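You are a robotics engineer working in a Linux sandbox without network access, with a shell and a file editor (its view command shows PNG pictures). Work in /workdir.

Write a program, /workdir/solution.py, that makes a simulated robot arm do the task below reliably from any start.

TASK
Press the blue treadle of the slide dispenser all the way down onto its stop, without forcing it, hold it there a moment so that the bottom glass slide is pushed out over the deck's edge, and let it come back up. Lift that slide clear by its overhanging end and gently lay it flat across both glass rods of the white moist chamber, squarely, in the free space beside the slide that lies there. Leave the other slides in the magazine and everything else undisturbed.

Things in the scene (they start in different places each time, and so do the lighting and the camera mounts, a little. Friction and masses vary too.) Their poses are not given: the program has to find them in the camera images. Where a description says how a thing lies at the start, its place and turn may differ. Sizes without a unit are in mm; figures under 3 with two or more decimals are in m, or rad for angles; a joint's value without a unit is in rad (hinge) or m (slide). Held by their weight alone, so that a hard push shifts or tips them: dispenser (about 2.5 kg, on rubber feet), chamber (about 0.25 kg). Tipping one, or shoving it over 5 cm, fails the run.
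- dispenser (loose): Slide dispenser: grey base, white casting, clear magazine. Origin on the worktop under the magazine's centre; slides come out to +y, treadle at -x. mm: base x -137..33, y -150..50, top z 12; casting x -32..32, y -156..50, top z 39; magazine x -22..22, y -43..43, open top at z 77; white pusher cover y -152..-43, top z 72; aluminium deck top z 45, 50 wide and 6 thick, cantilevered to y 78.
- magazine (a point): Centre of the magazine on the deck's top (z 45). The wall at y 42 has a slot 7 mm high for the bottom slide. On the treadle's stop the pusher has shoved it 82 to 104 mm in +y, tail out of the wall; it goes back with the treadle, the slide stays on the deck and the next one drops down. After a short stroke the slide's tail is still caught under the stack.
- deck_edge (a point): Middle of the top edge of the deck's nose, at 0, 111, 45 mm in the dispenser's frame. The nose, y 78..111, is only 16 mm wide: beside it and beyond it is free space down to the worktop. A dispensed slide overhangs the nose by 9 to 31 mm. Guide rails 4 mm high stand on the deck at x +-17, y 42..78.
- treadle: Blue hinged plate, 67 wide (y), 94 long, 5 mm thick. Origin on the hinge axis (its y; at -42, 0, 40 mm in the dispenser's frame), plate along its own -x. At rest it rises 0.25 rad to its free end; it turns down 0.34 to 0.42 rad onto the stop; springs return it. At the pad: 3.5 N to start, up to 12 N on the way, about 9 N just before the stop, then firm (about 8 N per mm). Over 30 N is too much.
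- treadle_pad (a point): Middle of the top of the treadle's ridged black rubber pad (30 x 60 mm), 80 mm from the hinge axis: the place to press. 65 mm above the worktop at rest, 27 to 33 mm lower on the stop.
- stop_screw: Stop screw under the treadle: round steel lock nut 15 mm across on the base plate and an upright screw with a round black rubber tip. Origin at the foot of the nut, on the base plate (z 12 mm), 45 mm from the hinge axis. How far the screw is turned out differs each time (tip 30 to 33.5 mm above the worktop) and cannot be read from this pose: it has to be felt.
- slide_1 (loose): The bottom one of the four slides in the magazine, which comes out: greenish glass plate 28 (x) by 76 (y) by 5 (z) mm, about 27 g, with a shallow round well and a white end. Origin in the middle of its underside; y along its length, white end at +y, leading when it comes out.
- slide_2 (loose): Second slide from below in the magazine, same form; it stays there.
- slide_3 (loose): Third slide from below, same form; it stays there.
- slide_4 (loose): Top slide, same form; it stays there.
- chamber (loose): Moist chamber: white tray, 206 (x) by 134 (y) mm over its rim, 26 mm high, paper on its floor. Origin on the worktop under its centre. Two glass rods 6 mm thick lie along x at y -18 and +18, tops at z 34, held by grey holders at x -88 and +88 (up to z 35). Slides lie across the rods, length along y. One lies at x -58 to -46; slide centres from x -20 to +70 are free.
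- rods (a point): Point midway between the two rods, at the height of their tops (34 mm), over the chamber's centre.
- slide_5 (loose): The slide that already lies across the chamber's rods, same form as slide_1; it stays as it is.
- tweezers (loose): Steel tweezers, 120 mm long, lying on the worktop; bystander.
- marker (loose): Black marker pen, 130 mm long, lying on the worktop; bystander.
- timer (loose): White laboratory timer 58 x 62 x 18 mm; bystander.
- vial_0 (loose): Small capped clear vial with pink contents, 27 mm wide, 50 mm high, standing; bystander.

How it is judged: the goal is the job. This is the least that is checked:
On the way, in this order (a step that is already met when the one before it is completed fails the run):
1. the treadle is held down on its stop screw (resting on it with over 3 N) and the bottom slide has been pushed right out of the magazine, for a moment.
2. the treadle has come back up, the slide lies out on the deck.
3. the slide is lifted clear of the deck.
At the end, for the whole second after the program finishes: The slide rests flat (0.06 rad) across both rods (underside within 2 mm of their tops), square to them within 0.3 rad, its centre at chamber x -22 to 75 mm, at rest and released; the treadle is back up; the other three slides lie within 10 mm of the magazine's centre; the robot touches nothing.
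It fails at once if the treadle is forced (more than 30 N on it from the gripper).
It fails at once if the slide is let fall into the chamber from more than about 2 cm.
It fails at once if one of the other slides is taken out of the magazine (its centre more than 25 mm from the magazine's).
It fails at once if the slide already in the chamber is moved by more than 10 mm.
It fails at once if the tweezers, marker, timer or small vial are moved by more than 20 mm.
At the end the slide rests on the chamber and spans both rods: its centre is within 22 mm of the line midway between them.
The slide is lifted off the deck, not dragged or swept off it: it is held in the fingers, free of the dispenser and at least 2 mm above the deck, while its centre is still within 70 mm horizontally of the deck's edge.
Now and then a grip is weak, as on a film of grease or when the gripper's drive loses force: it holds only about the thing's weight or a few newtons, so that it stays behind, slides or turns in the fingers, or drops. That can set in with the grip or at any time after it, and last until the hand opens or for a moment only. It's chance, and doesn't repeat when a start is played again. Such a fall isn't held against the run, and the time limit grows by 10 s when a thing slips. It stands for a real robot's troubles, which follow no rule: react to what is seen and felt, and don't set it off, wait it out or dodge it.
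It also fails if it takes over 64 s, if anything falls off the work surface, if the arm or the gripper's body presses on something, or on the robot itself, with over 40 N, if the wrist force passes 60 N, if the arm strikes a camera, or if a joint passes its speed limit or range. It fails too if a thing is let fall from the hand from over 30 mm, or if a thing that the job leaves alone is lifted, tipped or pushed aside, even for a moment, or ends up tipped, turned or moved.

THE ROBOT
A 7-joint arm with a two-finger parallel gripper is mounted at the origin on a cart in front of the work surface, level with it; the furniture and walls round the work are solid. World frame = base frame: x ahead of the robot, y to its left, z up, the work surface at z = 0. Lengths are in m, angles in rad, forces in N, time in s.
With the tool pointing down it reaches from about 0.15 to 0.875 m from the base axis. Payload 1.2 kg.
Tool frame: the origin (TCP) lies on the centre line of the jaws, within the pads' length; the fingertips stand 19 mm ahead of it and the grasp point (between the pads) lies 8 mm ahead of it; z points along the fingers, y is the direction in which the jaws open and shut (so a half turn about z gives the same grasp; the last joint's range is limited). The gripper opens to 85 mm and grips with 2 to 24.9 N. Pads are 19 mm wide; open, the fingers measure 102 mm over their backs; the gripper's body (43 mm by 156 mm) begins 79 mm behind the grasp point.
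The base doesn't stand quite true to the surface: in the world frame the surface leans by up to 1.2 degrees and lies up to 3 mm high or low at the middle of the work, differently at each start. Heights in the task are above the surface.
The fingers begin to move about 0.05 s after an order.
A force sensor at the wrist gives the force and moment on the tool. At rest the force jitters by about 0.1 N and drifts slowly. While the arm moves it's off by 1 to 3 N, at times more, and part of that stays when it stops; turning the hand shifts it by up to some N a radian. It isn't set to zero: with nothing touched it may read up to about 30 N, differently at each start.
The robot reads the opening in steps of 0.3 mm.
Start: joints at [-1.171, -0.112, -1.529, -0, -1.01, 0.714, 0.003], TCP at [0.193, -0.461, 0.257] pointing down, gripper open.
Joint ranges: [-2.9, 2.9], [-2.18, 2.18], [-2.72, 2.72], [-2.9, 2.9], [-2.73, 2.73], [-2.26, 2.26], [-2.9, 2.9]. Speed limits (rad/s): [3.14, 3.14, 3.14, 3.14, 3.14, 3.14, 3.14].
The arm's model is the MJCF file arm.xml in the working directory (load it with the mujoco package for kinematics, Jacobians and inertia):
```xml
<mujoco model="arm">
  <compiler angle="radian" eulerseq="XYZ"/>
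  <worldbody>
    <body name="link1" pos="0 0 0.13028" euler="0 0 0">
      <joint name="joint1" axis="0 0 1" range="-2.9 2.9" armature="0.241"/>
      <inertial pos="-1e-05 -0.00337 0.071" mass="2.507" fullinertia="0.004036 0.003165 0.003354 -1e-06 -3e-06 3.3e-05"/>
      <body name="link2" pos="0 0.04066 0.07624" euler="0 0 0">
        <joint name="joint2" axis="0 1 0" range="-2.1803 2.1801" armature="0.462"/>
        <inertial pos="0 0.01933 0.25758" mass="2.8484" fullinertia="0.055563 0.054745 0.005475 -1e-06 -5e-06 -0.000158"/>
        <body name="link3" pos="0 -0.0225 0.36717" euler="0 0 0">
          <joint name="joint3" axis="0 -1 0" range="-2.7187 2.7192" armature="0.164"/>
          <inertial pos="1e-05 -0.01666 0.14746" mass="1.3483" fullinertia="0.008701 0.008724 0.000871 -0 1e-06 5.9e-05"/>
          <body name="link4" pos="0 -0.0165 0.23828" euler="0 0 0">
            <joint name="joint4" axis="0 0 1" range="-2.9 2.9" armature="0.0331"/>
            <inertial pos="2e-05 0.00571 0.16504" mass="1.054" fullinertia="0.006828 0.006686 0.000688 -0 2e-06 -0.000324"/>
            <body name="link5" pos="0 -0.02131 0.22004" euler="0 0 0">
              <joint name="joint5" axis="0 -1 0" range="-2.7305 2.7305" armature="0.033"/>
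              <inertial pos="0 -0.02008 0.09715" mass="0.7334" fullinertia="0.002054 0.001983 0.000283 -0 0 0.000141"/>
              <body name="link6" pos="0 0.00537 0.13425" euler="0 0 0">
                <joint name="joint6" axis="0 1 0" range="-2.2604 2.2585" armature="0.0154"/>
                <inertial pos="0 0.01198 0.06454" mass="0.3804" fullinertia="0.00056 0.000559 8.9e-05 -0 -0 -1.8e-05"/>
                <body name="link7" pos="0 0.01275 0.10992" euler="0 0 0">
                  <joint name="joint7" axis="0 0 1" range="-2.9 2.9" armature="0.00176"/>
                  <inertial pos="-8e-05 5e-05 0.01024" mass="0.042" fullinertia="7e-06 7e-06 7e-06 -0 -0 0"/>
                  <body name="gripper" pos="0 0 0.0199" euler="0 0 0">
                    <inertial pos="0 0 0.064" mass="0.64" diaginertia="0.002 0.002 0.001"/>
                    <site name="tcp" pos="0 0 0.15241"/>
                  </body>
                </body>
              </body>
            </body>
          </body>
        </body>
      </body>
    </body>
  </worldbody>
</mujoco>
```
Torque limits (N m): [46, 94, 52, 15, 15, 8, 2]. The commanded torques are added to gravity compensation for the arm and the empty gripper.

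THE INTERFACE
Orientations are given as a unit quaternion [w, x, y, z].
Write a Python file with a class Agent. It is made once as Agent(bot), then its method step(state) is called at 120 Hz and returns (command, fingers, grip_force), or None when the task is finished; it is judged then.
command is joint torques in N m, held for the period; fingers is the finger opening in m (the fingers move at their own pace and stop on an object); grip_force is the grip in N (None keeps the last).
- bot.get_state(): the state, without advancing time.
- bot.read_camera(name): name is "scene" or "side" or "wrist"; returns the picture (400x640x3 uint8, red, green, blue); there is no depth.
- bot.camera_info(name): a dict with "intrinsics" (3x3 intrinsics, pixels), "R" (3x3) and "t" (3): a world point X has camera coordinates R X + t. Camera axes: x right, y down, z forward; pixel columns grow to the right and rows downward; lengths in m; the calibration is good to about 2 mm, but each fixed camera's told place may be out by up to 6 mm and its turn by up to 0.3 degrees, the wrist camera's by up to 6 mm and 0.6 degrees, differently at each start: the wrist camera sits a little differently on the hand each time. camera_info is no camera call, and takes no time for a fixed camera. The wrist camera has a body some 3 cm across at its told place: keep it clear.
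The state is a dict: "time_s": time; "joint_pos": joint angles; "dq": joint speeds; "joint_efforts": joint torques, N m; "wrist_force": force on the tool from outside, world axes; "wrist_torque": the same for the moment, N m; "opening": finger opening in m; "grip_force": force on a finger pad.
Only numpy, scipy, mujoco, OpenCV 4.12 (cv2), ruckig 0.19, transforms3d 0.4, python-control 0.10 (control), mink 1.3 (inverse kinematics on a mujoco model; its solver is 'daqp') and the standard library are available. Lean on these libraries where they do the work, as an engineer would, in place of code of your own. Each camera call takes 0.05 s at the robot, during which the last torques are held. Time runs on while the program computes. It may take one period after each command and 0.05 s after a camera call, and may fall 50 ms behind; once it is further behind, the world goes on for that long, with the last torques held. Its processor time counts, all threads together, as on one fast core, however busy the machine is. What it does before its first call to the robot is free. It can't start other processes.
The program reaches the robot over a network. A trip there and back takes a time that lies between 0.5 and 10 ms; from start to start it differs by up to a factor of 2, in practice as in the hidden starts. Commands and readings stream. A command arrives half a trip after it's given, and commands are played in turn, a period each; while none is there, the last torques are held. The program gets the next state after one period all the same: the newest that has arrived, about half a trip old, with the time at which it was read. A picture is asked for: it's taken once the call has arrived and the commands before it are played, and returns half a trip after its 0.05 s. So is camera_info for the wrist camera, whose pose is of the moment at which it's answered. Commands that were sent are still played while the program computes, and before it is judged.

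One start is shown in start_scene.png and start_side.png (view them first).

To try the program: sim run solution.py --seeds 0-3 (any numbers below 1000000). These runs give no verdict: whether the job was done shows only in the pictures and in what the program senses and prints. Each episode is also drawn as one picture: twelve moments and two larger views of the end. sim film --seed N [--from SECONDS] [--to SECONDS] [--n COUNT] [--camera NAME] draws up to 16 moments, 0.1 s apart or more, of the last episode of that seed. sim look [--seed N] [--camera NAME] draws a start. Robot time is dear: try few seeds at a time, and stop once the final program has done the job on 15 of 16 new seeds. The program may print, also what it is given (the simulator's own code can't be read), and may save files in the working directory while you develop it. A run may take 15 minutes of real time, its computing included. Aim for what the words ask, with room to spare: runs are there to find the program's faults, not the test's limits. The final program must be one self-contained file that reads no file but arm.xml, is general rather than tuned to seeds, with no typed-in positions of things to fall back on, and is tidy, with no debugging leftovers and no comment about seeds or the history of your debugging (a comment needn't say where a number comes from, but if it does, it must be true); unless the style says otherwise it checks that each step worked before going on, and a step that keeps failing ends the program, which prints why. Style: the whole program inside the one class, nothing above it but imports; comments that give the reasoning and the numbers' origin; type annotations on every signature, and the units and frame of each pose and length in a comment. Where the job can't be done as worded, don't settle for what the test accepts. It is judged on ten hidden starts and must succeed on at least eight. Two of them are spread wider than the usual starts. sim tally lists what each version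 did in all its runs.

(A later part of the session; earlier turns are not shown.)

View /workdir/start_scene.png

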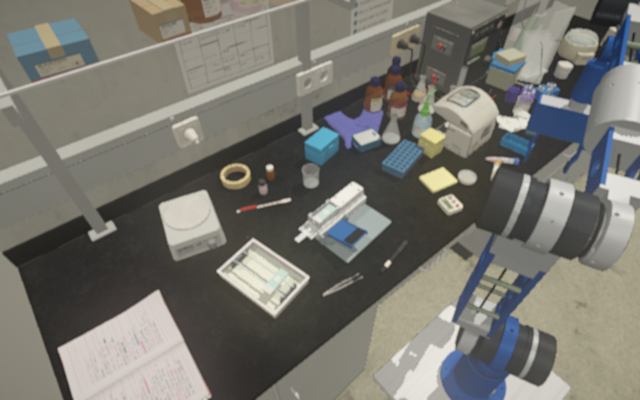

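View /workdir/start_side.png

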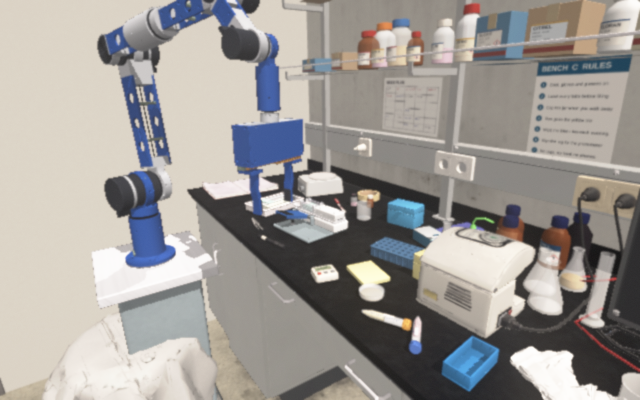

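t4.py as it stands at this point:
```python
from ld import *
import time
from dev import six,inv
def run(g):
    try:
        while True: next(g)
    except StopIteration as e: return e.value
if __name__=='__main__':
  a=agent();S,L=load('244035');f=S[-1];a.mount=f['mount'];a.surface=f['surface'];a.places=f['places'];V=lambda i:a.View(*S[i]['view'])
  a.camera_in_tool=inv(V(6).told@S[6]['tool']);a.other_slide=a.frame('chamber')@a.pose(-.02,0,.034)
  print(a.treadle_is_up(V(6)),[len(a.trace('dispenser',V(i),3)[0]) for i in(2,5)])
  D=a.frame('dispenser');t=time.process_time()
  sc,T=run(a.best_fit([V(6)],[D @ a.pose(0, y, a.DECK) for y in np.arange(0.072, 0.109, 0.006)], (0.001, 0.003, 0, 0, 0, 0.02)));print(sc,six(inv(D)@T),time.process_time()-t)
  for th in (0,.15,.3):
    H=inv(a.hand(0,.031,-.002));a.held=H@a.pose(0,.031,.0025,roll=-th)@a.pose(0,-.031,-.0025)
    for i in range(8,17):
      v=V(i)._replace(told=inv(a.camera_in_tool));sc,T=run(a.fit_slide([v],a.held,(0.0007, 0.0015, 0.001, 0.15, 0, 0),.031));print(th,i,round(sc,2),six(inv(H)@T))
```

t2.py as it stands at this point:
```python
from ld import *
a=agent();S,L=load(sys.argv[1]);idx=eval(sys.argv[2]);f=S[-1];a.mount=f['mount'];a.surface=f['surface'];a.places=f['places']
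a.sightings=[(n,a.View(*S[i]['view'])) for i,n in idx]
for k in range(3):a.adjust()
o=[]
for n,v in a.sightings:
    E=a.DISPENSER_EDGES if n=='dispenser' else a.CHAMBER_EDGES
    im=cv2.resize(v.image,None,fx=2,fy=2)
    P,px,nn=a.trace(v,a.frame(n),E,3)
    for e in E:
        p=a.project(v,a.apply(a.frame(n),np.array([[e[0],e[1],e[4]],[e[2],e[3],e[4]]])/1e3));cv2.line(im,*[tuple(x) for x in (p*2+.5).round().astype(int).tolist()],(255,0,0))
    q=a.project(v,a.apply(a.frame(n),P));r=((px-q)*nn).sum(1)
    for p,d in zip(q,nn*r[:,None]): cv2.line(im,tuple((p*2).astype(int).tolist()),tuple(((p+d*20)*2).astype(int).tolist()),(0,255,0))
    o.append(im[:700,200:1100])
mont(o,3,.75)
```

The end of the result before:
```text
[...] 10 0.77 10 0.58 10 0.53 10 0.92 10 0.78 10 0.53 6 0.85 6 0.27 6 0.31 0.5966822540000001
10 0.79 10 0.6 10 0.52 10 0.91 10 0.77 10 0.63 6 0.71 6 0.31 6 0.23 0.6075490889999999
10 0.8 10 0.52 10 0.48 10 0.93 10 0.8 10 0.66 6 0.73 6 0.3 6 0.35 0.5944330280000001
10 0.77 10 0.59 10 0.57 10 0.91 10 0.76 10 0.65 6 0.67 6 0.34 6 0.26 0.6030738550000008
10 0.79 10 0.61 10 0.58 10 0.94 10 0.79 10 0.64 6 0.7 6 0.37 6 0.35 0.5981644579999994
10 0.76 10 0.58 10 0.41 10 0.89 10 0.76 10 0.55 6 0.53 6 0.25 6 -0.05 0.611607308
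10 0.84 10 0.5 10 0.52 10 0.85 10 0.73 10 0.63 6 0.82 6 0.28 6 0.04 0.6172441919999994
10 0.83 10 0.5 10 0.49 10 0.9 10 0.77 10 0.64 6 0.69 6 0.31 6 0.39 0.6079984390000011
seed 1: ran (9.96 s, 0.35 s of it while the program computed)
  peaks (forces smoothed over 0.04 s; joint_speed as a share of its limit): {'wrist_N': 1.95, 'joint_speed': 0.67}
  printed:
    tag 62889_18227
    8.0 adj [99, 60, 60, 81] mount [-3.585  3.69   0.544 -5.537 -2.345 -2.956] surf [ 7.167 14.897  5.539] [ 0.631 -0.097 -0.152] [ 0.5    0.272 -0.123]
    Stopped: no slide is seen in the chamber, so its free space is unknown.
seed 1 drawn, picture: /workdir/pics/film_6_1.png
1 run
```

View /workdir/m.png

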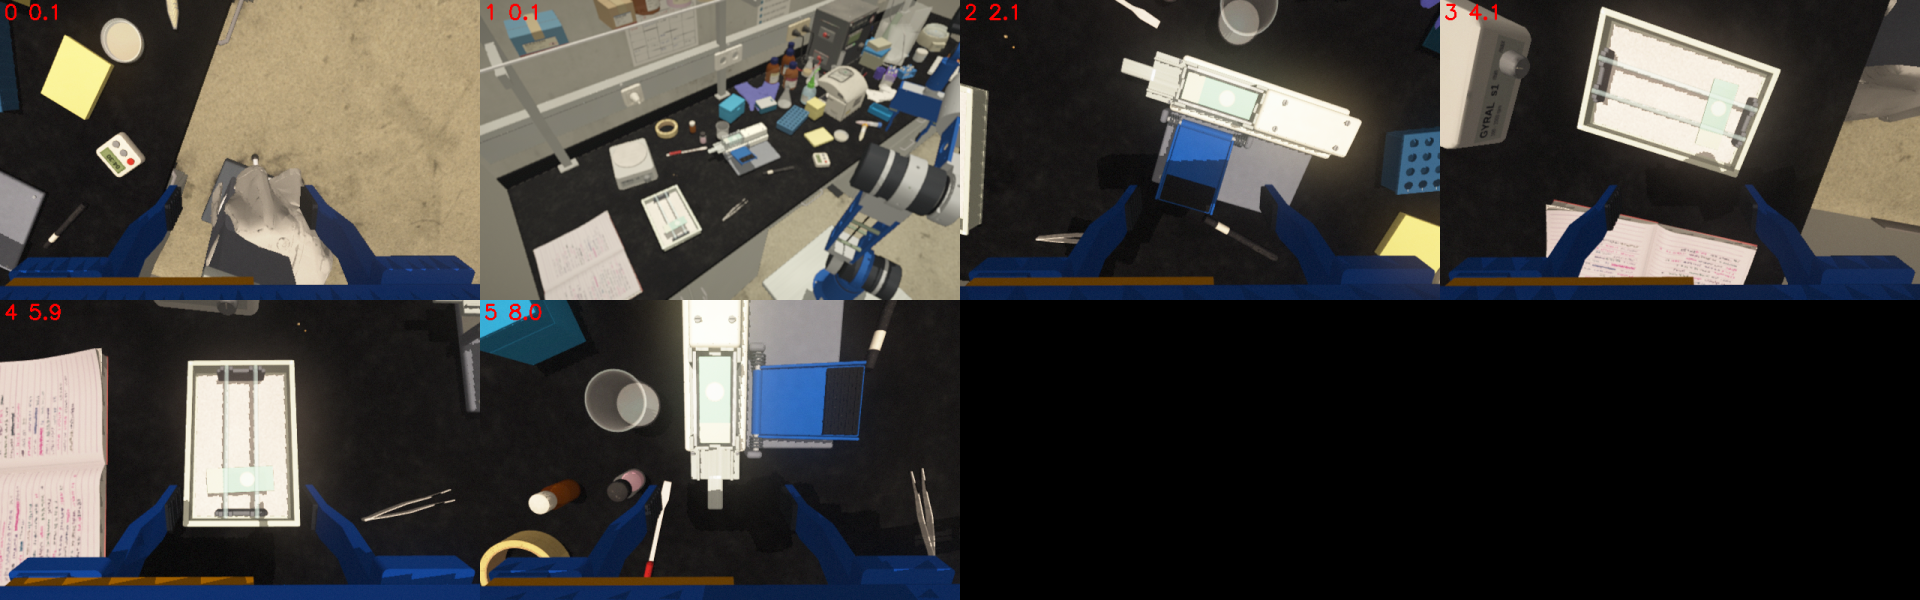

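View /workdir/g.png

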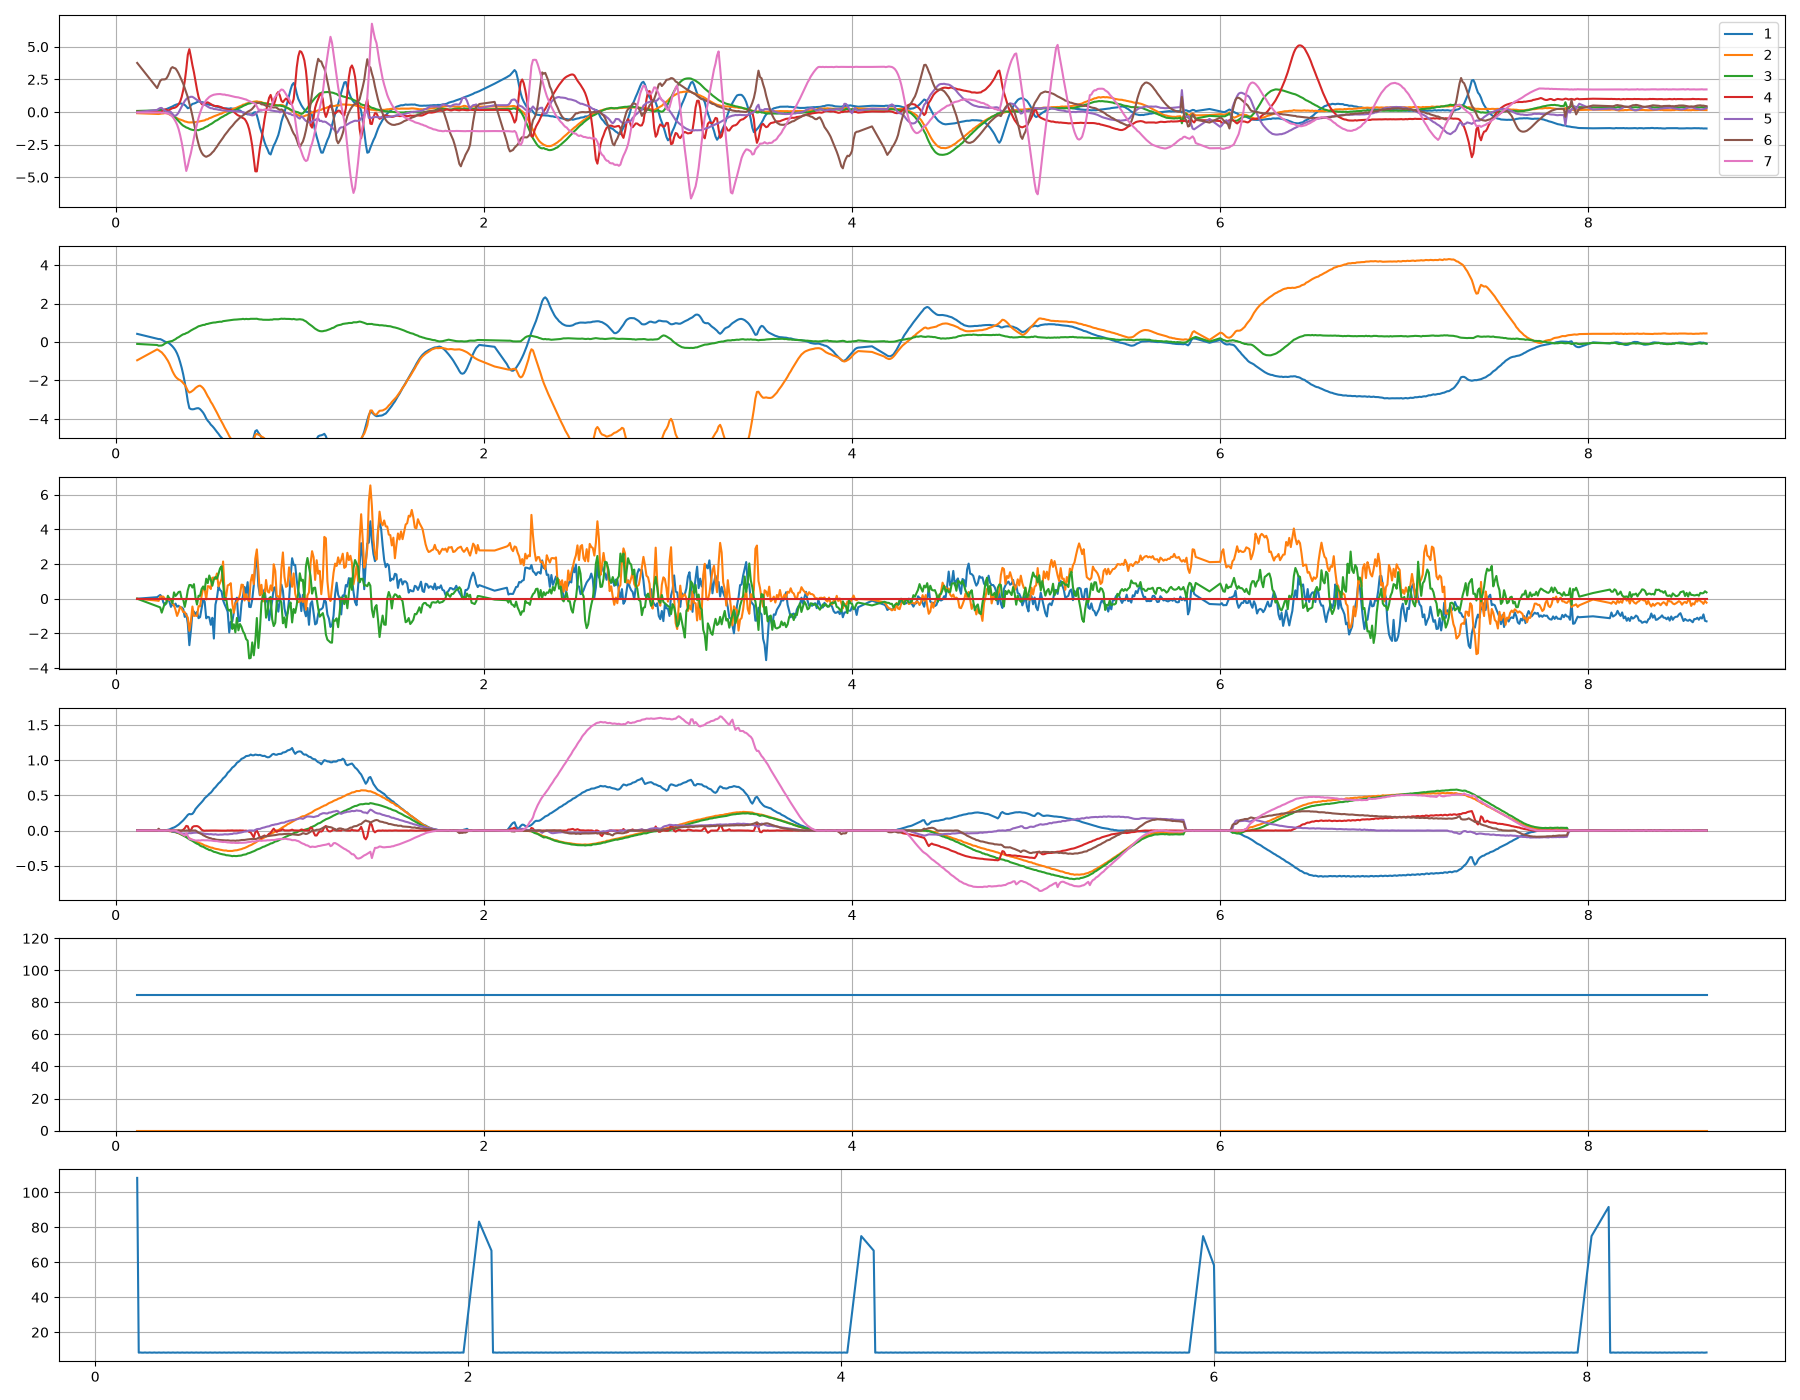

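```bash
cd /workdir; cat > t2.py <<'E'
from t4 import *
a=agent();S,L=load(sys.argv[1]);f=S[-1];a.mount=f['mount'];a.surface=f['surface'];a.places=f['places']
a.sightings=[(n,a.View(*S[i]['view'])) for i,n in zip((2,3,4,5),('dispenser','chamber','chamber','dispenser'))]
for k in range(3):print(a.adjust(),a.mount*1e3,a.surface*1e3,a.places)
o=[]
for n,v in a.sightings:
    im=cv2.resize(v.image,None,fx=2,fy=2)
    P,px,nn=a.trace(n,v,3)
    for e in a.EDGES[n]:
        p=a.project(v,a.apply(a.frame(n),np.array([[e[0],e[1],e[4]],[e[2],e[3],e[4]]])/1e3));cv2.line(im,*[tuple(x) for x in (p*2+.5).round().astype(int).tolist()],(255,0,0))
    q=a.project(v,a.apply(a.frame(n),P));r=((px-q)*nn).sum(1)
    for p,d in zip(q,nn*r[:,None]): cv2.line(im,tuple((p*2).astype(int).tolist()),tuple(((p+d*20)*2).astype(int).tolist()),(0,255,0))
    o.append(im[:700,300:1100])
for n,v in a.sightings[1:3]:
    o.append(cv2.resize(np.dstack([np.clip(a.cues(v,False)[...,0]*255,0,255)]*3).astype(np.uint8),None,fx=2,fy=2)[:700,300:1100])
mont(o,3,.8)
v=a.sightings[1][1]
for p in ((-52,10,39),(-52,-28,39),(-52,30,39),(0,40,3),(0,0,3),(0,18,34),(0,64,26)):print(p,a.sample(cv2.blur(v.image,(3,3)),a.project(v,a.apply(a.frame('chamber'),np.array([[p]])/1e3))))
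E
python t2.py $(ls -t d | head -1 | sed s/.pk//)
```

View /workdir/m.png

```text
81 [-3.585  3.69   0.544 -5.537 -2.345 -2.956] [ 7.167 14.897  5.539] {'dispenser': array([ 0.631, -0.097, -0.152]), 'chamber': array([ 0.5  ,  0.272, -0.123])}
81 [-3.569  3.712  0.544 -5.442 -2.416 -2.884] [ 7.182 14.919  5.521] {'dispenser': array([ 0.631, -0.097, -0.152]), 'chamber': array([ 0.5  ,  0.272, -0.123])}
81 [-3.577  3.704  0.536 -5.436 -2.39  -2.906] [ 7.197 14.952  5.519] {'dispenser': array([ 0.631, -0.097, -0.152]), 'chamber': array([ 0.5  ,  0.272, -0.123])}
(-52, 10, 39) [[[224. 237. 216.]]]
(-52, -28, 39) [[[227. 238. 220.]]]
(-52, 30, 39) [[[246. 242. 225.]]]
(0, 40, 3) [[[249. 241. 230.]]]
(0, 0, 3) [[[249. 243. 231.]]]
(0, 18, 34) [[[230. 230. 217.]]]
(0, 64, 26) [[[242. 238. 218.]]]
```

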